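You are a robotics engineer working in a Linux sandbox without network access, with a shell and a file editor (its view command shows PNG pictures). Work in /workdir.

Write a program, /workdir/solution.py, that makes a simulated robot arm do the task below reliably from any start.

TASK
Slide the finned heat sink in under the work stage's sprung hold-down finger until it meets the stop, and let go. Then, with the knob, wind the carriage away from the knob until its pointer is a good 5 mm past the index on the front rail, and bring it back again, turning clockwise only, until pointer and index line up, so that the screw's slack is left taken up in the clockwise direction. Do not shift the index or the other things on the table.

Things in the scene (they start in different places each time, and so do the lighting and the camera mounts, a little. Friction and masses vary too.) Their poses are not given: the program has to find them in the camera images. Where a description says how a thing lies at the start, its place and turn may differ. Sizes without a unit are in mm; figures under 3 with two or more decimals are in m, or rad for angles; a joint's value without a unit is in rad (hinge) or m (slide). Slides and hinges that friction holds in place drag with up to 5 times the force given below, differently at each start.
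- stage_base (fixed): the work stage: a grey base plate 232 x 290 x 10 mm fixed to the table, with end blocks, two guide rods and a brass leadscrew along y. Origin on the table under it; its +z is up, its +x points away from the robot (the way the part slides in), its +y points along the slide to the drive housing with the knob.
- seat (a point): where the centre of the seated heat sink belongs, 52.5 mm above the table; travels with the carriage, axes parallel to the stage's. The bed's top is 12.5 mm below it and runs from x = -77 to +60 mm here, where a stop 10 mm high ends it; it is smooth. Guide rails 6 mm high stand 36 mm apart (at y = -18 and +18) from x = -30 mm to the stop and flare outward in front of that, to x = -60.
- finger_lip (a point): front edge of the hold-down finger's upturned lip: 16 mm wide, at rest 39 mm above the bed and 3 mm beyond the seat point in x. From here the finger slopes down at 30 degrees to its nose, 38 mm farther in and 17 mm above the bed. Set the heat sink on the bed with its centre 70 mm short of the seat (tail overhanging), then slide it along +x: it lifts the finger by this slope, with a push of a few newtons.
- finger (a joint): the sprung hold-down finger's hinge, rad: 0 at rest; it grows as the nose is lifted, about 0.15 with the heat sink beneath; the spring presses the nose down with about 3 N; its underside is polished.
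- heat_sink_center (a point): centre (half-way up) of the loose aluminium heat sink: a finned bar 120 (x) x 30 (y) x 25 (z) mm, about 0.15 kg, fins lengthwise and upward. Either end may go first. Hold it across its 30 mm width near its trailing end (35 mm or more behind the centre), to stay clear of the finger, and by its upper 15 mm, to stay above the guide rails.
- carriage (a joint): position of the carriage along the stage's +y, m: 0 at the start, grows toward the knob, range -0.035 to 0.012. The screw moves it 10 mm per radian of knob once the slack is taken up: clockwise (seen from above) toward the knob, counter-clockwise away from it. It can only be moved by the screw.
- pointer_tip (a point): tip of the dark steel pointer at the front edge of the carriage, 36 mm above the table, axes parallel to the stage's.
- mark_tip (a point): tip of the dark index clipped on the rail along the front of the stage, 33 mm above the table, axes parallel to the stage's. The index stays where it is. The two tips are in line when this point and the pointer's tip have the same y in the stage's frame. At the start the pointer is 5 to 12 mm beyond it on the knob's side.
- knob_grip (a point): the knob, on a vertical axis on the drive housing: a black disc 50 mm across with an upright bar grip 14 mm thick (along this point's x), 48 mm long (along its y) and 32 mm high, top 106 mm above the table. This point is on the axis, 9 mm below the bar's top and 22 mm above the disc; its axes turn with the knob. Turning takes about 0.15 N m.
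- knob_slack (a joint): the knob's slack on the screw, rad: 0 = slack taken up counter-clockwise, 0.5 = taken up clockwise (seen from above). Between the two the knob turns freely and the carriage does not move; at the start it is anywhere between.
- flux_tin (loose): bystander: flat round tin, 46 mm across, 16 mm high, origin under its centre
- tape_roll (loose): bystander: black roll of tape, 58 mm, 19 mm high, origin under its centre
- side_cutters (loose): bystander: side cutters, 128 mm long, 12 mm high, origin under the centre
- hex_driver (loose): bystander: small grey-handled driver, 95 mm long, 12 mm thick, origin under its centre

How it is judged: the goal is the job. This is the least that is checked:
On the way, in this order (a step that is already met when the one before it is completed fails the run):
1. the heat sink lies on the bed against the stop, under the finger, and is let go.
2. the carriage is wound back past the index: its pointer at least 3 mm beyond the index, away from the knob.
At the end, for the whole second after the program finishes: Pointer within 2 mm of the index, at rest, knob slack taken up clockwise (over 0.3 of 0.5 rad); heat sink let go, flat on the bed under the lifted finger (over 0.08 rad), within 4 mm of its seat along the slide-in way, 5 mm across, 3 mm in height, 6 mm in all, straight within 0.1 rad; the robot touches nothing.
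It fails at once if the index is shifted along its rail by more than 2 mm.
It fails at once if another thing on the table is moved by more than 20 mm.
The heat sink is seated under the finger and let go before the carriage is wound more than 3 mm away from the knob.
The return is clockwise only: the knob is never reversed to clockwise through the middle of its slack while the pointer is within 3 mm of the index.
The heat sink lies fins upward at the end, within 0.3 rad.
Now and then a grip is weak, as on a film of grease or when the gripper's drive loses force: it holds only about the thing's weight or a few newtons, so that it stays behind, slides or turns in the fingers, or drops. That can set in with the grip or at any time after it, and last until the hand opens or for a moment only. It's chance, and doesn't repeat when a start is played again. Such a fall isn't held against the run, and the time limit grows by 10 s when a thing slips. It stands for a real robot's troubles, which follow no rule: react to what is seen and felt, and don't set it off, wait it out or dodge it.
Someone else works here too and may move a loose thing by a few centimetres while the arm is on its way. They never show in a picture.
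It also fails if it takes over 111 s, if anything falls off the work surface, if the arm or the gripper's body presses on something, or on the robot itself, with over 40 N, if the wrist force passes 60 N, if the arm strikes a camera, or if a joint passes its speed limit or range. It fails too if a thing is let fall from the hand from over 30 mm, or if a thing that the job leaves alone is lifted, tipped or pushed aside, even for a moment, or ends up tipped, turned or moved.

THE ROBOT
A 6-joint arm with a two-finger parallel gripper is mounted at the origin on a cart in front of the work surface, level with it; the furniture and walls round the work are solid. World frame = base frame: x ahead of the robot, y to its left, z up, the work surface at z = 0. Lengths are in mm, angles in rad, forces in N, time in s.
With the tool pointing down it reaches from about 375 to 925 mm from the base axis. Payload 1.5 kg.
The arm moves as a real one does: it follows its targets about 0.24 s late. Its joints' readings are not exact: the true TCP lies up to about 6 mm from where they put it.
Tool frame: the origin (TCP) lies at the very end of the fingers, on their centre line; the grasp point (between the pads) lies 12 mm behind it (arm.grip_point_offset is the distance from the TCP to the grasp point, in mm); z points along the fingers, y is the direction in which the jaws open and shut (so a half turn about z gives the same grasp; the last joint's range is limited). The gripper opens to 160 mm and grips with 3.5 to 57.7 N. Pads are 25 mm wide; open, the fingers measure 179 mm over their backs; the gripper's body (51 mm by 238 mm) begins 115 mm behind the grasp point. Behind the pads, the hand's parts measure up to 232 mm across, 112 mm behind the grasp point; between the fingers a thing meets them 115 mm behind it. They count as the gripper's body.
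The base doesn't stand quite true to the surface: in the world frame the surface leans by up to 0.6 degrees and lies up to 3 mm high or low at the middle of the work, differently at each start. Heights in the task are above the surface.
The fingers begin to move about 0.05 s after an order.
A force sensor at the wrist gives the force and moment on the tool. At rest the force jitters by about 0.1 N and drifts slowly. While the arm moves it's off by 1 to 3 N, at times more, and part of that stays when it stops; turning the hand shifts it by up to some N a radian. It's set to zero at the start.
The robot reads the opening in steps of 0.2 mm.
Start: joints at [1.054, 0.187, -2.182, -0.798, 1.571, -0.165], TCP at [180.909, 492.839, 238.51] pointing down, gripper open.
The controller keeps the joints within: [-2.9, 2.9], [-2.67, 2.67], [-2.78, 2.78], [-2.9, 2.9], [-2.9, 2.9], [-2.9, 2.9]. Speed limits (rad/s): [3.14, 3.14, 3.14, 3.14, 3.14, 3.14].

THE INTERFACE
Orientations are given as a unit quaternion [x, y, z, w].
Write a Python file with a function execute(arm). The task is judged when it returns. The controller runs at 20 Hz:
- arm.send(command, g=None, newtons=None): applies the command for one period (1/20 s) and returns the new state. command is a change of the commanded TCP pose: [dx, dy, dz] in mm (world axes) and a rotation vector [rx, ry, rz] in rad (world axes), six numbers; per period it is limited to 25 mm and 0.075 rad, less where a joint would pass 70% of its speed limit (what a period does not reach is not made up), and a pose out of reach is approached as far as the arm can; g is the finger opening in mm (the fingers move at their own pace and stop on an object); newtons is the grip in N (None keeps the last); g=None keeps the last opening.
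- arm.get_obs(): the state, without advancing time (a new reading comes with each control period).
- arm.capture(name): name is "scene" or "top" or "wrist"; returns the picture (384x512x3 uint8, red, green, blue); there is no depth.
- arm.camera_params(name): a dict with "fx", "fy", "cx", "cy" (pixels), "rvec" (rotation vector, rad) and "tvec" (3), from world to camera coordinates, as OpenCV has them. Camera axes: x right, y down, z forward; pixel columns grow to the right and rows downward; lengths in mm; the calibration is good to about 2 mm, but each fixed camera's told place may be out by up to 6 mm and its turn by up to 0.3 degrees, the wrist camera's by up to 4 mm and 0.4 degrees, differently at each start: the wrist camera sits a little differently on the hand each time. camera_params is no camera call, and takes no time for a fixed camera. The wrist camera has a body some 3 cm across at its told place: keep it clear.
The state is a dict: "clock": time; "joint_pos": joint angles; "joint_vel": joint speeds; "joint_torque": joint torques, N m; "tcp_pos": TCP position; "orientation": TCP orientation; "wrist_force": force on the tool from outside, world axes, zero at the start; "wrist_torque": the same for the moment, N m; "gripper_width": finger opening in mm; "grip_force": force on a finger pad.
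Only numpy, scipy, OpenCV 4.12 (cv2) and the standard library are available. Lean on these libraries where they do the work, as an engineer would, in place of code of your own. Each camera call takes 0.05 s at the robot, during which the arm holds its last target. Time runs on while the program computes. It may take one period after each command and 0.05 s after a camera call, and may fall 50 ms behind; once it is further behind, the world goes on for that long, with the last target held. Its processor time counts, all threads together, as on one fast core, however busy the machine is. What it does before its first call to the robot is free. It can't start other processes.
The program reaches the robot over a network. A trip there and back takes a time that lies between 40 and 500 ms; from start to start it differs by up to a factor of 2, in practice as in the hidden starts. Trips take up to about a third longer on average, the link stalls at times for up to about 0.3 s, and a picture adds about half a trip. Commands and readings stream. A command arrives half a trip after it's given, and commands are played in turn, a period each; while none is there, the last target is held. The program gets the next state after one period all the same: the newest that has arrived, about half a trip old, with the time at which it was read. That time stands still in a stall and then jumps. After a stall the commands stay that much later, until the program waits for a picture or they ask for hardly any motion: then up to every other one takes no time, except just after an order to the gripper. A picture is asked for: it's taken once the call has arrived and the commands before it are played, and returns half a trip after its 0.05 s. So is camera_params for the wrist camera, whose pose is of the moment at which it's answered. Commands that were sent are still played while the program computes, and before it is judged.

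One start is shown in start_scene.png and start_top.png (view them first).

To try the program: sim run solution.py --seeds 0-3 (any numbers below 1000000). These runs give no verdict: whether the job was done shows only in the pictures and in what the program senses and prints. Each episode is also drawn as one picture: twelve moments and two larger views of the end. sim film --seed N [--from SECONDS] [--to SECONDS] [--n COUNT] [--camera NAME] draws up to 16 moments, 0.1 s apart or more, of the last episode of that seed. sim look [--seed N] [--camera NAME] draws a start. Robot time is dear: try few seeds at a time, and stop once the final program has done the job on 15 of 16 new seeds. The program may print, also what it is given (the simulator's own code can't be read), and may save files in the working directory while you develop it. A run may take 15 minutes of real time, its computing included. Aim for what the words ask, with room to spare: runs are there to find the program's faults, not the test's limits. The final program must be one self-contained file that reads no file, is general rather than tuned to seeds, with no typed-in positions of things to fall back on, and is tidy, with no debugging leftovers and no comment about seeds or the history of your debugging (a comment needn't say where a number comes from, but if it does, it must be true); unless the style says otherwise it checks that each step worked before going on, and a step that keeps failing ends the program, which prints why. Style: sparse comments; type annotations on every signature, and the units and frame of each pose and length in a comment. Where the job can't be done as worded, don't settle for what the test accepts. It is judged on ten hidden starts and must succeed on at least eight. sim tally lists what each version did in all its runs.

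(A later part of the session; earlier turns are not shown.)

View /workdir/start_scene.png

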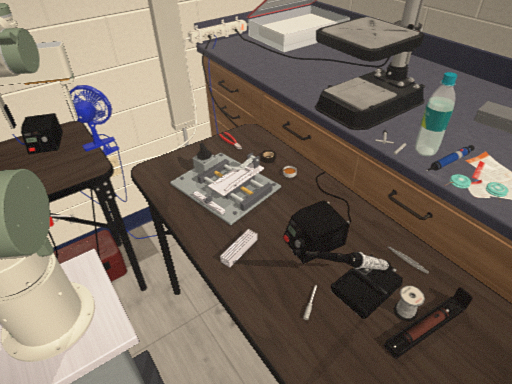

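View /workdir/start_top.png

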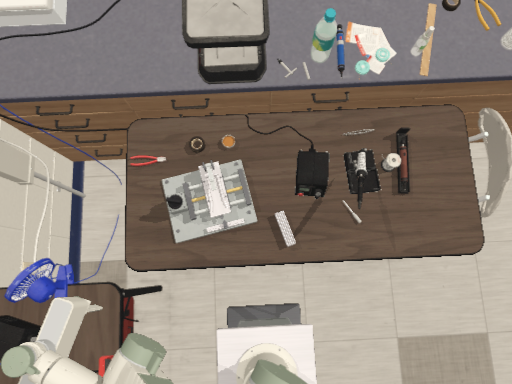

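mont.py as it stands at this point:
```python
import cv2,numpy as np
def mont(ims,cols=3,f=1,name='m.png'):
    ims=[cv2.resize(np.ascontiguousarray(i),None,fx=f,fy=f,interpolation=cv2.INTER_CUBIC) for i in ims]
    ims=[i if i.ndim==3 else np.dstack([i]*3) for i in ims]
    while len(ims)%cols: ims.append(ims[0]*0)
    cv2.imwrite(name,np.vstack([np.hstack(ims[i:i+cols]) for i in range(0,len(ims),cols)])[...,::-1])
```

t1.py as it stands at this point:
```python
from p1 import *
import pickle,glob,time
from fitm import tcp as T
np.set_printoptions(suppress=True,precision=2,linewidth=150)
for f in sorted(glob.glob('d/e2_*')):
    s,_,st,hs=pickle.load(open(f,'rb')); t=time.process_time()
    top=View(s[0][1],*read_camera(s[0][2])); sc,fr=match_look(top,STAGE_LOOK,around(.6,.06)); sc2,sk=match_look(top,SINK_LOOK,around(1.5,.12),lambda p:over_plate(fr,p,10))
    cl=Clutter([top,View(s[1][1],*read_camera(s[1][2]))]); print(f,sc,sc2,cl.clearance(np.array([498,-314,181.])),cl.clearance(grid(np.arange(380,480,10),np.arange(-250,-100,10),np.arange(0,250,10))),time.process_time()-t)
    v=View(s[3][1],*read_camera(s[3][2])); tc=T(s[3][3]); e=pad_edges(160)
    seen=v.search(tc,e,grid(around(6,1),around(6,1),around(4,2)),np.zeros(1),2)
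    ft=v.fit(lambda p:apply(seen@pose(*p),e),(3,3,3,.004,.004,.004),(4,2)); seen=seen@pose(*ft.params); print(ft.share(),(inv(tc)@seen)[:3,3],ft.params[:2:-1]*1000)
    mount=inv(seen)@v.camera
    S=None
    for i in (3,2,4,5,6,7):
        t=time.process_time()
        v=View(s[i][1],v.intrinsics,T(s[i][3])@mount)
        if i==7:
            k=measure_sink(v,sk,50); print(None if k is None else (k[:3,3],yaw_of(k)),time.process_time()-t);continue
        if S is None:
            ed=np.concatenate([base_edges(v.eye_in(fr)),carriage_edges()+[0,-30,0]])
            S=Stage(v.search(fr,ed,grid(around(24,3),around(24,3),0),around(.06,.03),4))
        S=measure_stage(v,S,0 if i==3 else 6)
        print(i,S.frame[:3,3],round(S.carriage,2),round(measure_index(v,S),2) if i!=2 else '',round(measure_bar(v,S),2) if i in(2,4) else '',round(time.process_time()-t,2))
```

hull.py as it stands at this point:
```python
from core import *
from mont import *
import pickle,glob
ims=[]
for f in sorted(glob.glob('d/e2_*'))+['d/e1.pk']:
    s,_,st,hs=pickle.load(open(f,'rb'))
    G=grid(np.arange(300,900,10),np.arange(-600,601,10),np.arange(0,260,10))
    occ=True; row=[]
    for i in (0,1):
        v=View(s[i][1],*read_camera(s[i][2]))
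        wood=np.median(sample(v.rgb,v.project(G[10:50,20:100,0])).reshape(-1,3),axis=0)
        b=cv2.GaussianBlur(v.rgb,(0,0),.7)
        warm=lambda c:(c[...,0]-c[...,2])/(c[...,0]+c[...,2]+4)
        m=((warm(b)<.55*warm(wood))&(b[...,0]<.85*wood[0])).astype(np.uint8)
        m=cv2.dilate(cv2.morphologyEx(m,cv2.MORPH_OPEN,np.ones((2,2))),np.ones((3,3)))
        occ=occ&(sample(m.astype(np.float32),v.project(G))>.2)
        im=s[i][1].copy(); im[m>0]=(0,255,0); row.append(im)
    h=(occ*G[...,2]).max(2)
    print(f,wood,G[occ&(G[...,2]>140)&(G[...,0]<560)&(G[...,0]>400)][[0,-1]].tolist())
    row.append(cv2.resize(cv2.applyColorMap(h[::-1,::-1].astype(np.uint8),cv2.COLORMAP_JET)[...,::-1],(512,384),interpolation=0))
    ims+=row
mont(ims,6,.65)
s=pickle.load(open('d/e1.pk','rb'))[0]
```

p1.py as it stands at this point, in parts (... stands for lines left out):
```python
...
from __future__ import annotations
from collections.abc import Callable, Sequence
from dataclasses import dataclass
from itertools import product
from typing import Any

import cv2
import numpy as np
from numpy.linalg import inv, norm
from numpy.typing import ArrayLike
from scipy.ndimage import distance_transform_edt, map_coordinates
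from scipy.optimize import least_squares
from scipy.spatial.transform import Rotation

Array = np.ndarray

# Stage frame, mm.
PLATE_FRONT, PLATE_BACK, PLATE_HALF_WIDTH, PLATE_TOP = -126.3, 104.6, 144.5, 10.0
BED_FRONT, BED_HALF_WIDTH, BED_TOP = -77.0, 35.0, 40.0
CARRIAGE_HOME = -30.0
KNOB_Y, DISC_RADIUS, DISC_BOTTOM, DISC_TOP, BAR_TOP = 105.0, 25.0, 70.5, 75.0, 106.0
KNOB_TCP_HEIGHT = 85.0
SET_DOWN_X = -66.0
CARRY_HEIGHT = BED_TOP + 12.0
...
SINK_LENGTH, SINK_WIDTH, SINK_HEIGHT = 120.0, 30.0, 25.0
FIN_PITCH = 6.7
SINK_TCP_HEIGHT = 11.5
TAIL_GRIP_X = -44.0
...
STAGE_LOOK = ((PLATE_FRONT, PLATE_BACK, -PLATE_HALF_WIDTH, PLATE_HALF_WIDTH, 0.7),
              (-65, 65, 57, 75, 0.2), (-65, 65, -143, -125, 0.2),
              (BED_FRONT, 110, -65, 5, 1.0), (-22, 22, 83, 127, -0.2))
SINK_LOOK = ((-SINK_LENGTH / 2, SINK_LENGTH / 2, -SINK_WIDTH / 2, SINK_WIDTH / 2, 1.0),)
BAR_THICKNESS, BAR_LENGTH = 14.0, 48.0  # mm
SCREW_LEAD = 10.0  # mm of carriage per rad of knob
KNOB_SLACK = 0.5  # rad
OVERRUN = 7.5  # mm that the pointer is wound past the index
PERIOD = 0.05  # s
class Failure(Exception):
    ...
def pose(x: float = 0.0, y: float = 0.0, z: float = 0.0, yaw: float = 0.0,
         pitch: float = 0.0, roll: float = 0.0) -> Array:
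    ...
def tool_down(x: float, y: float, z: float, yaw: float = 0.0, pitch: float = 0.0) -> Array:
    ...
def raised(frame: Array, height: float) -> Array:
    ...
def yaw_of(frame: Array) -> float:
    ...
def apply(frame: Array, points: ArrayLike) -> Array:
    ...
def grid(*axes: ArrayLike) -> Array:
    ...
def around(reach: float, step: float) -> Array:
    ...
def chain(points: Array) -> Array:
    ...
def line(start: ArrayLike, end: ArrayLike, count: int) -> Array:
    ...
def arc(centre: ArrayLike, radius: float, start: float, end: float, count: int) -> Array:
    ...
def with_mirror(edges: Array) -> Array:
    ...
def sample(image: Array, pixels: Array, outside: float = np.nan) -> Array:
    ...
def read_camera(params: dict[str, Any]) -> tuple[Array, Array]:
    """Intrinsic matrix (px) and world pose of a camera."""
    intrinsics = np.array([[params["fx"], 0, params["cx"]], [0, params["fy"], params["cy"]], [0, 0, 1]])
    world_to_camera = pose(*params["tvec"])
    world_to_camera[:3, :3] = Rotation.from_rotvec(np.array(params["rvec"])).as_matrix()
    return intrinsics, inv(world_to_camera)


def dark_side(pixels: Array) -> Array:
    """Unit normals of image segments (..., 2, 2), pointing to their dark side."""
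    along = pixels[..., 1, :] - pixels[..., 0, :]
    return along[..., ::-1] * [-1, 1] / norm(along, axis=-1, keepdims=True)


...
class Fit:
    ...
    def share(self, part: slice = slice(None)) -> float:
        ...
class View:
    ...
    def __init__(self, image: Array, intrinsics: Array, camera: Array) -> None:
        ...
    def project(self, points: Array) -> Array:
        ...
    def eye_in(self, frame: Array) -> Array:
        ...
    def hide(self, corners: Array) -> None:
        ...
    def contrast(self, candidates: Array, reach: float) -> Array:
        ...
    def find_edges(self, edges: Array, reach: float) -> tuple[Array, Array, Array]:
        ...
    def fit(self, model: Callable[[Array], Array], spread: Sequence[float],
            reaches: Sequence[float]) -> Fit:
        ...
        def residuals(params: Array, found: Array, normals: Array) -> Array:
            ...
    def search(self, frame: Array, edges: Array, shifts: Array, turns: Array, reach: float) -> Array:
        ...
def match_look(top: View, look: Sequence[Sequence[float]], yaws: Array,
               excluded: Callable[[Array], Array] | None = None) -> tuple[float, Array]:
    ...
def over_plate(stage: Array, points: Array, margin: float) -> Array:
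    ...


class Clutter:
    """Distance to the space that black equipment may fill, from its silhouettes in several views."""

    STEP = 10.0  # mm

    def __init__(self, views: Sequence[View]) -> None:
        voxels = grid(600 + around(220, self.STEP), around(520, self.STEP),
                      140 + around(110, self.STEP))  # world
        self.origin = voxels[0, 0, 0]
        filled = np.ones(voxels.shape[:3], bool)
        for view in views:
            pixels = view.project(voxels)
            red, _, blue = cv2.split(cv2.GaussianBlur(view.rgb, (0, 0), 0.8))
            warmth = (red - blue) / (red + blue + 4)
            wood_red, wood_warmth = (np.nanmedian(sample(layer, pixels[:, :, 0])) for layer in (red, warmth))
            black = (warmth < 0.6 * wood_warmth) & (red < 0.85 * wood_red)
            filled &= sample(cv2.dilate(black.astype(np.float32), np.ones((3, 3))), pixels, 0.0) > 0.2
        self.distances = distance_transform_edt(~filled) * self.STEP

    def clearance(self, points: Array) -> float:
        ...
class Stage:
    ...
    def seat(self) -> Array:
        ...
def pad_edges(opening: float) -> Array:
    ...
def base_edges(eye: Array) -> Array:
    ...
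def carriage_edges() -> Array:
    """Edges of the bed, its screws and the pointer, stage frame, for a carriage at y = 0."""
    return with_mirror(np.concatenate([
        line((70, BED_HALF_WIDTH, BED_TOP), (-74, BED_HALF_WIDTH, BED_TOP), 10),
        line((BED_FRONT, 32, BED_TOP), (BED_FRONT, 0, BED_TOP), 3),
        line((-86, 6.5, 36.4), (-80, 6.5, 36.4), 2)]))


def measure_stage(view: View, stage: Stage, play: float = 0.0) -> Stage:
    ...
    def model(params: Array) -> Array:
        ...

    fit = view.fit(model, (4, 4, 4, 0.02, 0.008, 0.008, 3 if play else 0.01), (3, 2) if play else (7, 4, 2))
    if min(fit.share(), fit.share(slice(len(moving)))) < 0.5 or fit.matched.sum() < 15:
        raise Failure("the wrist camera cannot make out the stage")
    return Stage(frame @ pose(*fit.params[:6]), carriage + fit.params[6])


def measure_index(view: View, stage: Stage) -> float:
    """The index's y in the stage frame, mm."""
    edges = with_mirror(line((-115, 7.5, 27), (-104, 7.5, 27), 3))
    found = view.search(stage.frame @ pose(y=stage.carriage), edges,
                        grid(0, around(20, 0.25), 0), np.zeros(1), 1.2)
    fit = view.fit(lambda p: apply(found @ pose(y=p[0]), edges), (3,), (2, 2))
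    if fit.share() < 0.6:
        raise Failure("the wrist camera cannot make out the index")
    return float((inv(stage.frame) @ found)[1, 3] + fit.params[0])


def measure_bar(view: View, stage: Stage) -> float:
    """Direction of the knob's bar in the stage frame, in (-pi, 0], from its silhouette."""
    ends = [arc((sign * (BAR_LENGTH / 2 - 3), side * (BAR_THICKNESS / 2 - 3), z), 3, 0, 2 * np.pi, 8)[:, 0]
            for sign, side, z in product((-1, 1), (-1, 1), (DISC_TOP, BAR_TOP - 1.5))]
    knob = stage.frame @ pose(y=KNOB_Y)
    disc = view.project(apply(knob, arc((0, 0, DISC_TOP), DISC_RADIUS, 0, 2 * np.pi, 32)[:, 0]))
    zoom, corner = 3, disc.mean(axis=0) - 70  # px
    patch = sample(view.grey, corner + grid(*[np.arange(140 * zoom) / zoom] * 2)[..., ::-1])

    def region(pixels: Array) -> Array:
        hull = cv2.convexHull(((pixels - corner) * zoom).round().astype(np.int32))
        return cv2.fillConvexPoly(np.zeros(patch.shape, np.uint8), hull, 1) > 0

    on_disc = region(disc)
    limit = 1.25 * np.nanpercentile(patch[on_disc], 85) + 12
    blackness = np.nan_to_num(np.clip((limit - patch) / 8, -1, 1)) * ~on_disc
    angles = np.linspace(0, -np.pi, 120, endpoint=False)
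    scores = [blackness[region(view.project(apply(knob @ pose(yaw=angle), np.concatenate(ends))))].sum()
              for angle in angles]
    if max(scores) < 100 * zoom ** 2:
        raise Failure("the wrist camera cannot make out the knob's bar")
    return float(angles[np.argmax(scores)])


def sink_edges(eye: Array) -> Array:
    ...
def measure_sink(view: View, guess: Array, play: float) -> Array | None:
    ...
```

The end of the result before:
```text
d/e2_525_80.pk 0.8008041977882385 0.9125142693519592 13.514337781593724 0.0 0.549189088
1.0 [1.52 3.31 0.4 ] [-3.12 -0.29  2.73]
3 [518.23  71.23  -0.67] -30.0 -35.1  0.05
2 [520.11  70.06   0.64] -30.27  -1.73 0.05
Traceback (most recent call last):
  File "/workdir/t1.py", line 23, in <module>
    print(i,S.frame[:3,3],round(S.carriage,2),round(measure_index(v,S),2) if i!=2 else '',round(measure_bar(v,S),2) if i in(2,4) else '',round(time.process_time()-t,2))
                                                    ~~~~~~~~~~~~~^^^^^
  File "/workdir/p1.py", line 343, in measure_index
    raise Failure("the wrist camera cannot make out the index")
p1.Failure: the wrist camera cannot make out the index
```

```bash
cd /workdir; python3 - <<'E'
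s=open('t1.py').read()
s=s.replace("        print(i,S.frame","        IM.append(sample(v.rgb,v.project(apply(S.frame,grid(np.arange(-70,-130,-.2),np.arange(0,-70,-.2),27)[:,:,0])),0).astype(np.uint8))\n        print(i,S.frame").replace("round(measure_index(v,S),2)","mi(v,S)").replace("for f in sorted","""IM=[]
def mi(v,S):
    try: return round(measure_index(v,S),2)
    except Failure: return 'FAIL'
for f in sorted""").replace("    v=View(s[3][1]","    g=np.argwhere(cl.distances==0)*10+cl.origin; print(g[g[:,0]<505].astype(int).tolist())\n    v=View(s[3][1]")
s+="from mont import *\nmont(IM,5)\n"
open('t1.py','w').write(s)
E
OMP_NUM_THREADS=1 OPENBLAS_NUM_THREADS=1 python3 t1.py | cut -c1-400
```

View /workdir/m.png

```text
d/e2_525_80.pk 0.8008041977882385 0.9125142693519592 13.514337781593724 0.0 0.544186651
[[440, -230, 230], [450, -230, 210], [450, -230, 220], [450, -230, 230], [480, 140, 120], [480, 150, 120], [480, 160, 110], [490, 150, 80], [490, 150, 90], [490, 150, 100], [490, 150, 110], [490, 150, 120], [490, 160, 40], [490, 170, 40], [490, 170, 50], [490, 170, 70], [490, 170, 80], [490, 170, 90], [490, 170, 100], [490, 180, 30], [490, 180, 40], [490, 180, 50], [490, 180, 60], [490, 180, 70], 
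1.0 [1.52 3.31 0.4 ] [-3.12 -0.29  2.73]
3 [518.23  71.23  -0.67] -30.0 -35.1  0.05
2 [520.11  70.06   0.64] -30.27  -1.73 0.05
4 [519.38  70.64  -0.08] -30.3 FAIL -1.7 0.05
5 [518.61  71.51  -0.34] -29.96 -34.92  0.03
6 [518.43  72.08  -0.79] -30.09 -34.61  0.03
None 0.05774957299999994
d/e2_565_235.pk 0.8055546879768372 0.8951136469841003 6.219051796958281 44.721359549995796 0.5394357080000001
[[490, -290, 220], [490, -290, 230], [490, -290, 240], [490, -290, 250], [500, -310, 160], [500, -310, 170], [500, -310, 180], [500, -300, 170], [500, -300, 180], [500, -300, 190], [500, -300, 200], [500, -300, 210], [500, -300, 220], [500, -290, 210], [500, -290, 220], [500, -290, 230], [500, -290, 240], [500, -290, 250]]
1.0 [-3.73 -0.86 -0.58] [ 0.81 -1.36  3.73]
3 [573.29 225.46  -3.28] -30.0 -38.14  0.04
2 [575.15 224.55  -2.51] -30.08  -1.65 0.05
4 [573.39 224.46  -3.68] -30.5 FAIL -1.65 0.05
5 [574.   225.17  -3.32] -29.94 -38.05  0.03
6 [573.24 226.14  -3.9 ] -30.06 -38.39  0.03
(array([ 454.95, -324.04,    0.63]), 0.2778774450426995) 0.049070498999999934
d/e2_570_165.pk 0.8033665418624878 0.8686801791191101 13.514337781593724 50.0 0.5391454319999998
[[380, 520, 220], [430, 180, 30], [430, 180, 40], [430, 180, 50], [430, 180, 60], [430, 190, 60], [430, 200, 50], [430, 200, 60], [430, 210, 60], [440, 180, 30], [440, 190, 30], [440, 200, 30], [440, 200, 40], [440, 210, 30], [440, 220, 30], [440, 220, 40], [440, 230, 30], [440, 230, 40], [440, 240, 30], [440, 240, 40], [440, 250, 30], [440, 250, 40], [440, 260, 30], [500, -300, 210], [500, -300, 
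1.0 [-1.93 -2.51  0.13] [ 1.92  1.98 -1.23]
3 [573.82 160.54  -0.29] -30.0 -41.61  0.05
2 [576.24 159.03   0.93] -29.7  -1.75 0.05
4 [574.22 159.26   0.11] -30.17 FAIL -1.7 0.05
5 [574.73 159.86  -0.12] -29.88 -40.77  0.03
6 [573.92 160.99  -0.39] -29.85 -41.7  0.03
(array([ 492.01, -190.83,    4.46]), 0.538734632806848) 0.05155160000000025
d/e2_590_195.pk 0.7344430685043335 0.8889623284339905 14.195789783310918 58.309518948453004 0.5217849190000003
[[500, -300, 230], [500, -300, 240], [500, -300, 250]]
1.0 [-0.7   0.24 -1.08] [ 0.92 -2.35 -1.1 ]
3 [594.33 196.62  -0.93] -30.0 -36.8  0.05
2 [596.51 195.37  -0.18] -30.12  -1.75 0.04
4 [594.65 195.29  -0.94] -30.22 FAIL -1.78 0.05
5 [595.11 196.21  -0.78] -29.91 -36.67  0.03
6 [594.4  197.24  -1.26] -29.95 FAIL  0.03
(array([ 413.72, -308.9 ,    3.63]), 1.0967292397536395) 0.05120781900000004
d/e2_s11.pk 0.8166389465332031 0.8634840250015259 5.531370849898457 36.05551275463989 0.535556836
[[380, 30, 30], [380, 50, 30], [380, 50, 40], [380, 50, 50], [380, 50, 60], [380, 60, 30], [380, 60, 40], [380, 60, 50], [380, 60, 60], [390, -50, 190], [390, -50, 200], [390, -50, 210], [400, -50, 190], [410, -60, 100], [410, -60, 110], [410, -50, 90], [410, -50, 100], [410, -50, 190], [410, -50, 200], [410, -50, 210], [420, -60, 30], [420, -60, 40], [420, -50, 90], [420, -50, 100], [420, -50, 18
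1.0 [-3.64  1.55  2.16] [-2.18 -0.02  4.43]
3 [526.17  67.25  -4.19] -30.0 -35.92  0.04
2 [528.37  64.89  -2.06] -29.56  -1.86 0.04
4 [527.14  66.06  -3.73] -30.14 FAIL -1.83 0.05
5 [526.31  67.26  -4.12] -29.89 -35.23  0.03
6 [526.27  68.15  -4.53] -29.77 -35.37  0.03
(array([ 400.11, -282.98,   -0.92]), -1.246126644410175) 0.05023452899999992
```

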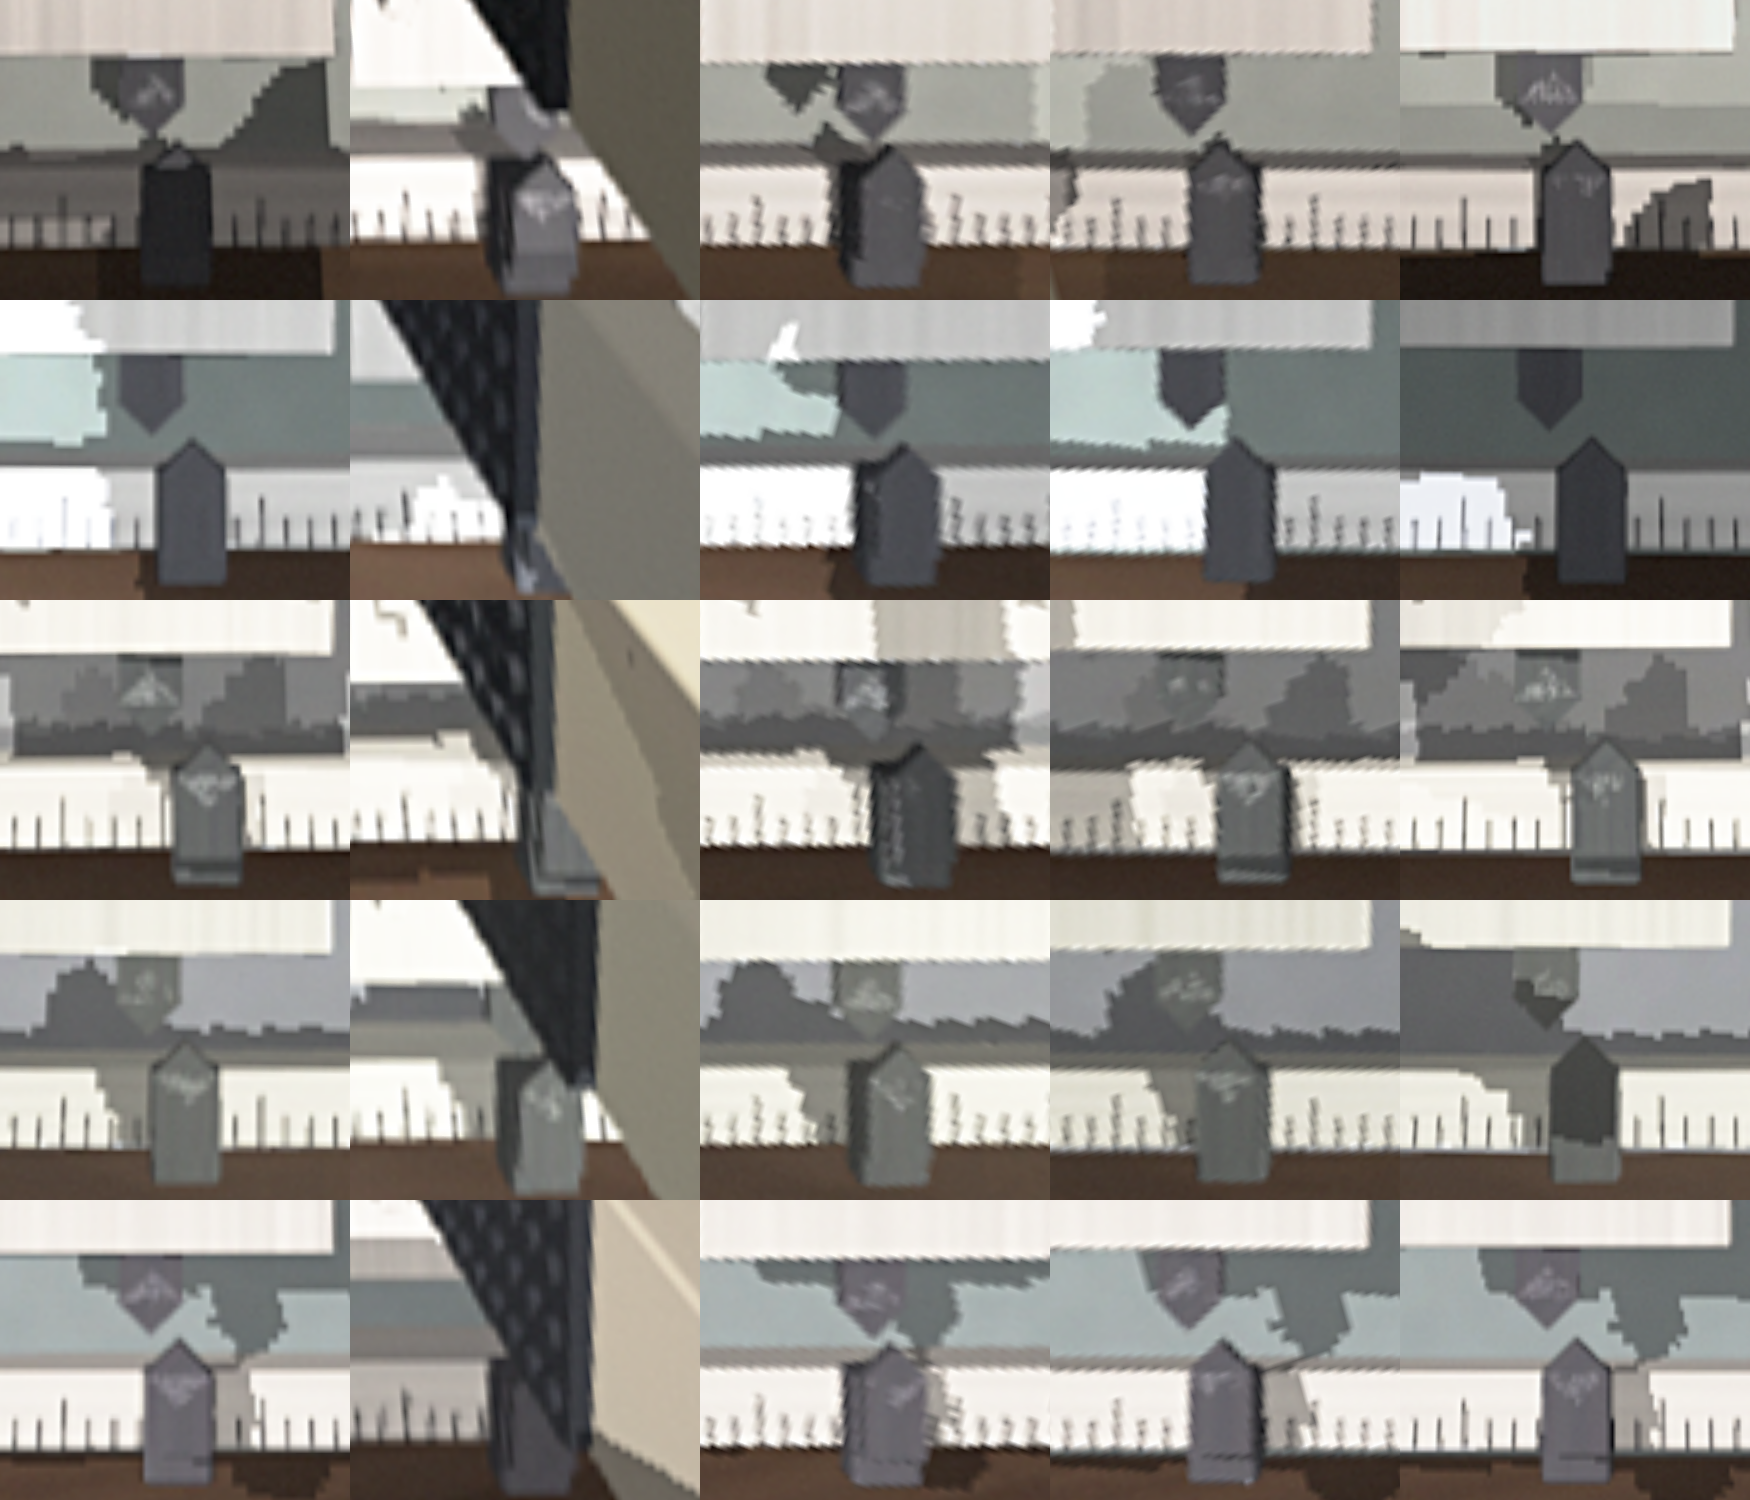

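```bash
cd /workdir; python3 - <<'E'
s=open('p1.py').read()
a=s.index('def measure_index'); b=s.index('def measure_bar')
s=s[:a]+'''def measure_index(view: View, stage: Stage) -> float:
    """The index's y in the stage frame (mm), from the end that shows grey against the wood."""
    greyness = np.maximum(130 - 400 * warmth(view.rgb), 0)
    tinted = View(greyness[..., None], view.intrinsics, view.camera)
    edges = with_mirror(line((-120, 7, 28), (-125, 7, 28), 2))
    found = tinted.search(stage.frame @ pose(y=stage.carriage), edges,
                          grid(0, around(20, 0.25), 0), np.zeros(1), 1.5)
    fit = tinted.fit(lambda p: apply(found @ pose(y=p[0]), edges), (3,), (3, 3))
    if fit.share() < 0.7:
        raise Failure("the wrist camera cannot make out the index")
    return float((inv(stage.frame) @ found)[1, 3] + fit.params[0])


'''+s[b:]
s=s.replace('''def dark_side(''','''def warmth(rgb: Array) -> Array:
    """How brown each pixel is; shadows hardly change it."""
    return (rgb[..., 0] - rgb[..., 2]) / (rgb[..., 0] + rgb[..., 2] + 4)


def dark_side(''')
a=s.index('        filled = np.ones(voxels'); b=s.index('        self.distances =')
s=s[:a]+'''        filled = ~over_plate(stage, voxels, 0.0)
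        for view in views:
            pixels, smooth = view.project(voxels), cv2.GaussianBlur(view.rgb, (0, 0), 0.8)
            wood = np.median(sample(smooth, pixels[:, :, 0], 0.0).reshape(-1, 3), axis=0)
            black = np.float32((warmth(smooth) < 0.6 * warmth(wood)) & (smooth[..., 0] < 0.85 * wood[0]))
            black *= cv2.dilate(cv2.erode(black, np.ones((9, 9))), np.ones((75, 75)))
            filled &= sample(cv2.dilate(black, np.ones((3, 3))), pixels, 0.0) > 0.2
        lumps, _ = label(filled, np.ones((3, 3, 3)))
        filled &= np.bincount(lumps.ravel())[lumps] > 150
'''+s[b:]
s=s.replace("views: Sequence[View]) -> None","views: Sequence[View], stage: Array) -> None").replace("distance_transform_edt, map","distance_transform_edt, label, map")
s=s.replace("        line((-86, 6.5, 36.4), (-80, 6.5, 36.4), 2)]))","        *(arc((x, 29.5, BED_TOP + 1), 3.0, 2 * np.pi, 0, 6) for x in (-19.0, 51.0))]))").replace("Edges of the bed, its screws and the pointer,","Edges of the bed and its screws,")
open('p1.py','w').write(s)
s=open('t1.py').read()
s=s.replace("s[1][2]))]);","s[1][2]))],fr);").replace("        print(i,S.frame","""        if i in(3,5): print('   screws',[v.fit(lambda p:apply(S.frame@pose(y=S.carriage),with_mirror(arc((x+p[0],29.5+p[1],41),3+p[2],2*np.pi,0,6))),(3,3,3),(2,2)).params for x in(-19,51)])
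        print(i,S.frame""")
open('t1.py','w').write(s)
E
OMP_NUM_THREADS=1 OPENBLAS_NUM_THREADS=1 python3 t1.py | cut -c1-200
```

```text
d/e2_525_80.pk 0.8008041977882385 0.9125142693519592 13.514337781593724 50.0 0.567026346
[[500, -290, 230], [500, -290, 240], [500, -290, 250]]
1.0 [1.52 3.31 0.4 ] [-3.12 -0.29  2.73]
   screws [array([-0.73,  0.52,  0.46]), array([-0.38,  0.69,  0.56])]
3 [517.91  71.24  -0.9 ] -30.0 -35.22  0.07
2 [520.02  70.03   1.22] -29.94  -1.73 0.04
4 [519.27  70.61  -0.06] -30.24 FAIL -1.7 0.05
   screws [array([-1.08,  0.46,  0.47]), array([-0.78,  0.57,  0.49])]
5 [518.5   71.45  -0.29] -29.91 -34.9  0.04
6 [518.38  72.04  -0.71] -30.06 -35.33  0.03
None 0.05062029999999984
d/e2_565_235.pk 0.8055546879768372 0.8951136469841003 6.219051796958281 44.721359549995796 0.5503605030000003
[[490, -290, 220], [490, -290, 230], [490, -290, 240], [490, -290, 250], [500, -310, 160], [500, -310, 170], [500, -310, 180], [500, -300, 170], [500, -300, 180], [500, -300, 190], [500, -300, 200], [
1.0 [-3.73 -0.86 -0.58] [ 0.81 -1.36  3.73]
   screws [array([-0.75,  0.58,  0.31]), array([-0.47,  0.65,  0.23])]
3 [573.04 225.41  -3.4 ] -30.0 -38.39  0.07
2 [575.11 224.52  -2.32] -29.99  -1.65 0.05
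4 [573.2  224.35  -3.56] -30.38 FAIL -1.68 0.05
   screws [array([-0.76,  0.49,  0.3 ]), array([-0.44,  0.66,  0.42])]
5 [573.89 225.11  -3.26] -29.87 -38.03  0.05
6 [573.25 226.1   -3.8 ] -30.03 -38.24  0.03
(array([ 454.95, -324.04,    0.63]), 0.2778774450426995) 0.054379141000000075
d/e2_570_165.pk 0.8033665418624878 0.8686801791191101 13.514337781593724 50.0 0.5270841150000001
[[500, -300, 210], [500, -300, 220], [500, -300, 230], [500, -290, 240], [500, -290, 250]]
1.0 [-1.93 -2.51  0.13] [ 1.92  1.98 -1.23]
   screws [array([-0.83,  0.69,  0.25]), array([-0.51,  0.63,  0.33])]
3 [573.7  160.54  -0.32] -30.0 -41.43  0.06
2 [576.12 158.96   1.31] -29.48  -1.78 0.04
4 [574.09 159.23   0.14] -30.13 FAIL -1.68 0.06
   screws [array([-0.93,  0.57,  0.21]), array([-0.54,  0.65,  0.3 ])]
5 [574.64 159.83  -0.11] -29.82 -40.92  0.04
6 [573.88 160.95  -0.3 ] -29.81 -41.21  0.03
(array([ 492.01, -190.83,    4.46]), 0.538734632806848) 0.048593378000000076
d/e2_590_195.pk 0.7344430685043335 0.8889623284339905 14.195789783310918 58.309518948453004 0.5310499559999999
[[500, -310, 210], [500, -310, 220], [500, -300, 220], [500, -300, 230], [500, -300, 240], [500, -300, 250]]
1.0 [-0.7   0.24 -1.08] [ 0.92 -2.35 -1.1 ]
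   screws [array([-0.6 ,  0.59,  0.26]), array([-0.42,  0.58,  0.36])]
3 [594.09 196.56  -0.87] -30.0 -37.29  0.06
2 [596.52 194.91   0.7 ] -29.36  -1.73 0.05
4 [594.54 195.24  -0.88] -30.17 FAIL -1.81 0.05
   screws [array([-0.75,  0.41,  0.34]), array([-0.55,  0.5 ,  0.3 ])]
5 [595.02 196.19  -0.78] -29.9 -36.65  0.04
6 [594.37 197.18  -1.13] -29.9 -37.03  0.03
(array([ 413.72, -308.9 ,    3.63]), 1.0967292397536395) 0.0528509709999998
d/e2_s11.pk 0.8166389465332031 0.8634840250015259 5.531370849898457 44.721359549995796 0.5281124440000005
[[490, -300, 210], [490, -300, 220], [490, -300, 230], [490, -290, 230], [490, -290, 240], [490, -290, 250], [500, -310, 150], [500, -310, 160], [500, -310, 170], [500, -310, 180], [500, -310, 190], [
1.0 [-3.64  1.55  2.16] [-2.18 -0.02  4.43]
   screws [array([-0.87,  0.6 ,  0.22]), array([-0.55,  0.63,  0.37])]
3 [526.03  67.26  -4.18] -30.0 -35.78  0.06
2 [528.33  64.87  -1.89] -29.5  -1.83 0.05
4 [527.04  66.05  -3.67] -30.13 FAIL -1.83 0.05
   screws [array([-0.86,  0.55,  0.23]), array([-0.54,  0.54,  0.35])]
5 [526.23  67.25  -4.09] -29.84 -35.04  0.04
6 [526.22  68.12  -4.47] -29.72 -35.34  0.03
(array([ 400.11, -282.98,   -0.92]), -1.246126644410175) 0.04942391899999965
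```

```bash
cd /workdir; sed -i 's/arc((x, 29.5, BED_TOP + 1), 3.0, 2 \* np.pi, 0, 6) for x in (-19.0, 51.0)/arc((x, 30.0, BED_TOP + 1), 3.3, 2 * np.pi, 0, 6) for x in (-19.8, 50.4)/' p1.py; cat > p2.py <<'E'


# ---------------------------------------------------------------- arm

def between(start: Array, end: Array, shares: Array) -> Array:
    """Poses along the straight way; the hand turns the way round that its last joint allows."""
    ends = [np.r_[frame[:3, 3], Rotation.from_matrix((frame @ pose(roll=np.pi))[:3, :3]).as_euler("ZYX")]
            for frame in (start, end)]
    for values, frame in zip(ends, (start, end)):
        values[3] = np.arctan2(frame[1, 3], frame[0, 3]) - last_joint(frame)
    return np.array([pose(*ends[0] + share * (ends[1] - ends[0]) + [0, 0, 0, 0, 0, np.pi]) for share in shares])


def last_joint(tool: Array) -> float:
    """Rough angle of joint 6 for a tool pose that points down."""
    return float((np.arctan2(tool[1, 3], tool[0, 3]) - yaw_of(tool) + np.pi) % (2 * np.pi) - np.pi)


def turn_between(start: Array, end: Array) -> Array:
    return Rotation.from_matrix(end[:3, :3] @ start[:3, :3].T).as_rotvec()


def never() -> bool:
    return False


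class Robot:
    def __init__(self, arm: Any) -> None:
        self.arm = arm
        self.intrinsics, camera = read_camera(arm.camera_params("wrist"))
        self.state = arm.get_obs()
        self.mount = inv(self.tool) @ camera  # wrist camera pose, tool frame
        self.target = self.tool  # commanded tool pose

    @property
    def tool(self) -> Array:
        frame = pose(*self.state["tcp_pos"])
        frame[:3, :3] = Rotation.from_quat(self.state["orientation"]).as_matrix()
        return frame

    @property
    def force(self) -> Array:
        return np.array(self.state["wrist_force"])

    @property
    def opening(self) -> float:
        return float(self.state["gripper_width"])

    def step(self, target: Array) -> None:
        self.state = self.arm.send(np.r_[target[:3, 3] - self.target[:3, 3], turn_between(self.target, target)])
        self.target = target

    def wait(self, seconds: float, until: Callable[[], bool] = never) -> bool:
        for _ in range(round(seconds / PERIOD)):
            self.step(self.target)
            if until():
                return True
        return False

    def follow(self, path: Sequence[Array], until: Callable[[], bool], limit: float) -> bool:
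        """Play one pose a period; True if `until` cut it short. A force rise over limit is a failure."""
        ceiling = norm(self.force) + limit
        for target in path:
            self.step(target)
            if norm(self.force) > ceiling:
                push = self.force
                self.ease_off()
                raise Failure(f"the hand met a force of {norm(push):.0f} N")
            if until():
                return True
        return False

    def ease_off(self) -> None:
        """Take the target back to where the hand was when it last reported."""
        shift = self.tool[:3, 3] - self.target[:3, 3]
        count = int(norm(shift) / 12) + 1
        for _ in range(count):
            self.step(pose(*shift / count) @ self.target)

    def move(self, goal: Array, speed: float = 250.0, spin: float = 0.85, dwell: float = 0.0,
             until: Callable[[], bool] = never, limit: float = 15.0) -> bool:
        """Smooth straight move at mean rates of speed (mm/s) and spin (rad/s), then dwell s at the goal."""
        probes = between(self.target, goal, np.linspace(0, 1, 5))
        angle = sum(norm(turn_between(a, b)) for a, b in zip(probes, probes[1:]))
        distance = norm(goal[:3, 3] - self.target[:3, 3])
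        seconds = max(distance / speed, angle / spin, np.sqrt(distance / 220), np.sqrt(angle / 1.2), PERIOD)
        shares = (1 - np.cos(np.linspace(0, np.pi, int(np.ceil(seconds / PERIOD)) + 1)[1:])) / 2
        return self.follow([*between(self.target, goal, shares), *[goal] * round(dwell / PERIOD)], until, limit)

    def touch(self, way: Array, newtons: float, speed: float = 3.5) -> bool:
        """Creep along way (world, mm) until the force against it has grown by newtons."""
        start, before, length = self.target, self.force, norm(way)
        travel = np.minimum(np.arange(0, length + 0.6 * speed, speed * PERIOD), length)
        touched = self.follow([pose(*way * done / length) @ start for done in travel],
                              lambda: (before - self.force) @ way > newtons * length, 30.0)
        if touched:
            self.ease_off()
        return touched

    def order_jaws(self, opening: float, newtons: float = 40.0) -> None:
        self.state = self.arm.send(np.zeros(6), g=opening, newtons=newtons)

    def open(self, opening: float) -> None:
        self.order_jaws(opening)
        if not self.wait(3.0, lambda: self.opening > opening - 3):
            raise Failure("the hand does not open")

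    def grip(self, width: float, newtons: float) -> bool:
        """Close the hand; True if it stopped on something of the given width."""
        history = [self.opening]

        def stopped() -> bool:
            history.append(self.opening)
            return len(history) > 5 and history[-1] < history[0] - 1 and np.ptp(history[-5:]) < 0.3 \
                and (history[-1] < width + 2 or len(history) > 30)

        self.order_jaws(0.0, newtons)
        self.wait(2.5, stopped)
        return abs(self.opening - width) < 2.5

    def look(self, settle: float = 0.45, hide_hand: bool = True) -> View:
        self.wait(settle)
        image = self.arm.capture("wrist")
        self.state = self.arm.get_obs()
        view = View(image, self.intrinsics, self.tool @ self.mount)
        if hide_hand:
            inner = self.opening / 2 - 0.5
            finger = [(x, y, z) for x in (-14, 14) for z, back in ((1, 11), (-112, 13))
                      for y in (inner, inner + back)]  # tool frame
            for side in (1, -1):
                view.hide(apply(self.tool, np.multiply(finger, (1, side, 1))))
            view.hide(apply(self.tool, grid((-26, 26), (-119, 119), (-122, -150))))
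        return view

    def look_from(self, name: str) -> View:
        return View(self.arm.capture(name), *read_camera(self.arm.camera_params(name)))

    def calibrate_camera(self) -> None:
        """Correct the wrist camera's mount from where it sees the pads."""
        view, edges = self.look(0.8, hide_hand=False), pad_edges(self.opening)
        seen = view.search(self.tool, edges, grid(around(7, 1), around(7, 1), around(4, 2)), np.zeros(1), 2)
        fit = view.fit(lambda p: apply(seen @ pose(*p), edges), (3, 3, 3, 0.006, 0.006, 0.006), (4, 2))
        if fit.share() < 0.7:
            raise Failure("the wrist camera cannot make out the pads")
        self.mount = inv(seen @ pose(*fit.params)) @ view.camera


# ---------------------------------------------------------------- planning round the clutter

# Points on the fingers, the gripper's body and the wrist camera, tool frame, mm.
HAND_POINTS = np.concatenate([block.reshape(-1, 3) for block in (
    grid((-13, 13), (-40, 0, 40), np.linspace(0, -100, 5)),
    grid((-26, 0, 26), np.linspace(-119, 119, 11), (-123, -150, -180, -210)),
    grid((45, 70, 100), (5, 40), (-182, -212)))])
SINK_POINTS = grid(np.linspace(-60, 60, 5), (-15, 15), SINK_HEIGHT).reshape(-1, 3)  # sink frame, mm
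WANTED_CLEARANCE = 35.0  # mm
MIN_REACH = 385.0  # mm from the base axis


@dataclass
class Pick:
    hold: Array  # tool pose, sink frame
    via: Array  # world tool pose between the gate and the sink


def gate_pose(stage: Stage) -> Array:
    """World pose of the carried sink just before it crosses the stage's edge."""
    return stage.frame @ pose(SET_DOWN_X - 10, -PLATE_HALF_WIDTH - 35, CARRY_HEIGHT)


def path_cost(clutter: Clutter, tools: Sequence[Array], points: Array) -> float:
    clearance = clutter.clearance(np.array([apply(tool, points) for tool in tools]))
    reach = min(norm(apply(tool, (0, 0, z))[:2]) - z / 8 for tool in tools for z in (0, -400))
    twist = max(abs(last_joint(tool)) for tool in tools)
    return 4 * max(WANTED_CLEARANCE - clearance, 0) + 8 * max(MIN_REACH - reach, 0) + 1000 * max(twist - 2.6, 0)


def plan_pick(sink: Array, stage: Stage, clutter: Clutter) -> Pick:
    """The most central, upright hold on the sink, and a way to it, that keep clear of the clutter."""
    options = []
    for flip, x, pitch in product((0, np.pi), (0, -15, -30, -45), (0, -0.25, 0.25, -0.5, 0.5)):
        hold = tool_down(x, 0, SINK_TCP_HEIGHT + 6 * abs(pitch), 0, pitch)
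        grasp = sink @ pose(yaw=flip) @ hold
        dislike = 0.5 * abs(x) + 50 * abs(pitch) + 5 * abs(yaw_of(inv(stage.frame) @ grasp))
        cost = path_cost(clutter, [grasp, raised(grasp, CARRY_HEIGHT)], HAND_POINTS)
        options.append((dislike + cost, hold, grasp))
    plans = []
    for cost, hold, grasp in sorted(options, key=lambda option: option[0])[:6]:
        above = raised(grasp, CARRY_HEIGHT)
        points = np.concatenate([HAND_POINTS, apply(inv(hold), SINK_POINTS)])
        for back, aside in product((0, 50, 100), (0, 60, 120)):
            via = pose(-back, aside) @ above
            way = [*between(gate_pose(stage) @ hold, via, np.linspace(0.1, 1, 10)),
                   *between(via, above, np.linspace(0.25, 1, 4))]
            plans.append((cost + path_cost(clutter, way, points) + 0.05 * (back + aside), hold, via))
    _, hold, via = min(plans, key=lambda plan: plan[0])
    return Pick(hold, via)


# ---------------------------------------------------------------- the job

class Job:
    def __init__(self, arm: Any) -> None:
        self.robot = Robot(arm)
        top = self.robot.look_from("top")
        score, frame = match_look(top, STAGE_LOOK, around(0.6, 0.06))
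        if score < 0.5:
            raise Failure("the top camera does not show the stage")
        self.stage = Stage(frame)
        self.sink = self.spot_sink(top)
        self.clutter = Clutter([top, self.robot.look_from("scene")], frame)
        self.index = 0.0

    def spot_sink(self, top: View) -> Array:
        score, sink = match_look(top, SINK_LOOK, around(1.5, 0.12),
                                 lambda points: over_plate(self.stage.frame, points, 10.0))
        if score < 0.7:
            raise Failure("the top camera does not show the heat sink on the table")
        return sink

    def survey(self) -> None:
        robot, frame = self.robot, self.stage.frame
        robot.wait(0.1)
        robot.target = robot.tool
        robot.move(frame @ tool_down(-80, -14, 135))
        robot.calibrate_camera()
        view = robot.look(0.0)
        robot.target = robot.tool
        edges = np.concatenate([base_edges(view.eye_in(frame)), carriage_edges() + [0, CARRIAGE_HOME, 0]])
        frame = view.search(frame, edges, grid(around(27, 3), around(27, 3), 0), around(0.06, 0.03), 4)
        self.stage = measure_stage(view, measure_stage(view, Stage(frame)), 3.0)
        self.index = measure_index(view, self.stage)

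    def run(self) -> None:
        r = self.robot
        self.survey()
        mark('survey', self.stage.frame[:3,3], self.stage.carriage, self.index)
        pick = plan_pick(self.sink, self.stage, self.clutter)
        r.order_jaws(60)
        r.move(raised(gate_pose(self.stage) @ pick.hold, 20))
        r.move(pick.via)
        sink = self.sink
        if sink[:2,0] @ pick.via[:2,0] < 0: sink = sink @ pose(yaw=np.pi)
        for i in range(2):
            r.move(raised(sink @ pick.hold, 30))
            s2 = measure_sink(r.look(), sink, 48); mark('sink', (inv(sink)@s2)[:3,3], yaw_of(inv(sink)@s2)); sink = s2
        r.move(sink @ pick.hold, 40, dwell=.3)
        s2 = measure_sink(r.look(), sink, 8); mark('sink', (inv(sink)@s2)[:3,3], yaw_of(inv(sink)@s2))
        mark('grip', r.grip(30, 50))
        r.move(raised(r.target, CARRY_HEIGHT), 100)
        s2 = measure_sink(r.look(), r.target@inv(pick.hold), 8); mark('inhand', None if s2 is None else (inv(s2)@r.tool)[:3,3])
        r.move(gate_pose(self.stage) @ pick.hold, 150)
        s2 = measure_sink(r.look(), r.target@inv(pick.hold), 8); mark('inhand', None if s2 is None else (inv(s2)@r.tool)[:3,3])
        r.move(self.stage.seat() @ pose(SET_DOWN_X, 0, 12) @ pick.hold, 150)
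        st = measure_stage(r.look(), self.stage); mark('stage', st.frame[:3,3]); self.stage = st
        seat = st.seat()
        r.move(seat @ pose(SET_DOWN_X, 0, 3.5) @ pick.hold, 30, dwell=.5)
        mark('touch', r.touch(np.array([0,0,-8.]), 3), (inv(seat)@r.target)[:3,3])
        r.wait(.8)
        r.open(42); mark('opened')
        r.move(seat @ tool_down(SET_DOWN_X + TAIL_GRIP_X, 0, SINK_TCP_HEIGHT), 80)
        r.look()
        mark('grip', r.grip(30, 20))
        r.move(seat @ tool_down(TAIL_GRIP_X - 4, 0, SINK_TCP_HEIGHT), 28, dwell=.4, limit=25)
        mark('slid')
        mark('touch', r.touch(seat[:3,0]*8, 5), (inv(seat)@r.target)[:3,3])
        r.wait(.8)
        r.open(44); r.look()
        r.order_jaws(100)
        r.move(st.frame @ tool_down(-75, -14, 125)); r.look(); mark('front')
        r.move(st.frame @ tool_down(25, KNOB_Y + 10, 128))
        v = r.look(); st = measure_stage(v, st); a = measure_bar(v, st); mark('knob', st.frame[:3,3], a)
        r.order_jaws(45)
        r.move(st.frame @ tool_down(0, KNOB_Y, 120, a))
        r.move(st.frame @ tool_down(0, KNOB_Y, KNOB_TCP_HEIGHT, a), 50)
        st = measure_stage(r.look(), st, 2); mark('at', apply(st.frame,(0,105,85))-r.target[:3,3], st.carriage)
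        r.move(st.frame @ tool_down(0, KNOB_Y, KNOB_TCP_HEIGHT, a), 50)
        mark('grip', r.grip(14, 55))
        def turn(d):
            nonlocal a, st
            a += d
            r.move(r.target @ pose(yaw=-d), spin=.6, limit=30)
            st = measure_stage(r.look(), st, 22); mark('turned', d, st.carriage - self.index, apply(st.frame,(0,105,85))-r.target[:3,3])
            return st.carriage - self.index
        g = turn((st.carriage - self.index + OVERRUN) / 10)
        g = turn((g + OVERRUN) / 10)
        g = turn((g + 1.5) / 10 - .5)
        if g < 0: g = turn(g / 10)
        r.open(50)
        r.move(raised(r.target, 45)); r.order_jaws(120)
        r.move(st.frame @ tool_down(-75, -14, 125)); v = r.look()
        st = measure_stage(v, measure_stage(v, st), 3); mark('final', st.carriage, measure_index(v, st))


def execute(arm: Any) -> None:
    try:
        Job(arm).run()
    except Failure as failure:
        print(f"Stopped: {failure}")
E
cat > hook.py <<'E'

import pickle
np.set_printoptions(suppress=True,precision=2,linewidth=170)
_R={'shots':[],'log':[],'marks':[],'views':[]}
class _Arm:
    def __init__(s,a): s.a=a; s.st=None
    def send(s,c,**k): s.st=s.a.send(c,**k); _R['log'].append(s.st); return s.st
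    def get_obs(s): s.st=s.a.get_obs(); return s.st
    def camera_params(s,n): return s.a.camera_params(n)
    def capture(s,n): return s.a.capture(n)
def mark(*a):
    st=_A.st; _R['marks'].append((st['clock'],a[0])); print('%.1f'%st['clock'],'#%d'%(len(_R['views'])-1),*[round(float(x),2) if isinstance(x,float) else x for x in a],'| F',st['wrist_force'].round(1),'w %.1f'%st['gripper_width'])
def _wrap(name):
    f=getattr(Robot,name)
    def g(s,*a,**k):
        v=f(s,*a,**k); _R['views'].append((v.rgb.astype(np.uint8),v.intrinsics,v.camera,np.isnan(v.grey),s.tool,s.state['clock'],s.opening)); return v
    setattr(Robot,name,g)
_wrap('look');_wrap('look_from')
_execute=execute
def execute(arm):
    global _A
    _A=_Arm(arm)
    try: _execute(_A)
    finally:
        n='d/r%d.pk'%(int(_R['views'][0][0].sum())%10000); print(n); pickle.dump(_R,open(n,'wb'))
E
cat > show.py <<'E'
import sys,pickle
from mont import *
R=pickle.load(open(sys.argv[1],'rb'))
ids=[int(a) for a in sys.argv[2:]] or range(2,len(R['views']))
ims=[]
for i in ids:
    v=R['views'][i]; im=v[0].copy(); cv2.drawContours(im,cv2.findContours(v[3].astype(np.uint8),1,1)[0],-1,(0,255,0)); cv2.putText(im,'%d %.1f'%(i,v[5]),(5,20),0,.6,(255,255,0),2); ims.append(im)
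mont(ims,4 if len(ims)>4 else 2,.9 if len(ims)>4 else 1.8)
E
cat > flog.py <<'E'
import sys,pickle,numpy as np
np.set_printoptions(suppress=True,precision=2,linewidth=170)
R=pickle.load(open(sys.argv[1],'rb'))
for s in [s for s in R['log'] if float(sys.argv[2])<=s['clock']<=float(sys.argv[3])][::int(sys.argv[4])]: print('%.2f'%s['clock'],s['tcp_pos'],s['wrist_force'].round(1),s['wrist_torque'],'%.1f %.1f'%(s['gripper_width'],s['grip_force']))
E
cat p1.py p2.py hook.py > dev.py; sim run dev.py --seeds 1 | tee out.txt; python3 show.py $(grep -o 'd/r[0-9]*.pk' out.txt)
```

View /workdir/m.png

```text
seed 1: ran (18.02 s, 0.68 s of it while the program computed)
  peaks (forces smoothed over 0.04 s; joint_speed as a share of its limit): {'wrist_N': 35.83, 'joint_speed': 0.72}
  printed:
    4.8 #3 survey [564.27 191.48  -0.66] -29.98 -38.2 | F [-0.4  0.2 -0.1] w 160.0
    8.0 #4 sink [ -1.71 -11.35   2.56] 0.0 | F [-0.4 -0.2 -0. ] w 60.0
    9.1 #5 sink [-0.6   0.22  0.22] 0.0 | F [-0.2  0.1 -0.1] w 60.0
    11.0 #6 sink [ 0.26  0.52 -2.12] 0.0 | F [-0.2  0.   0. ] w 60.0
    11.7 #6 grip True | F [-0.1 -0.1 -0.2] w 29.8
    13.0 #7 inhand [-0.18 -0.45 14.94] | F [-0.3 -0.  -1.6] w 29.8
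    14.8 #8 inhand [-0.68 -1.4  20.08] | F [-0.2 -0.2 -1.7] w 29.8
    Stopped: the wrist camera cannot make out the stage
    d/r4600.pk
seed 1 drawn, picture: /workdir/pics/film_13_1.png
1 run
```

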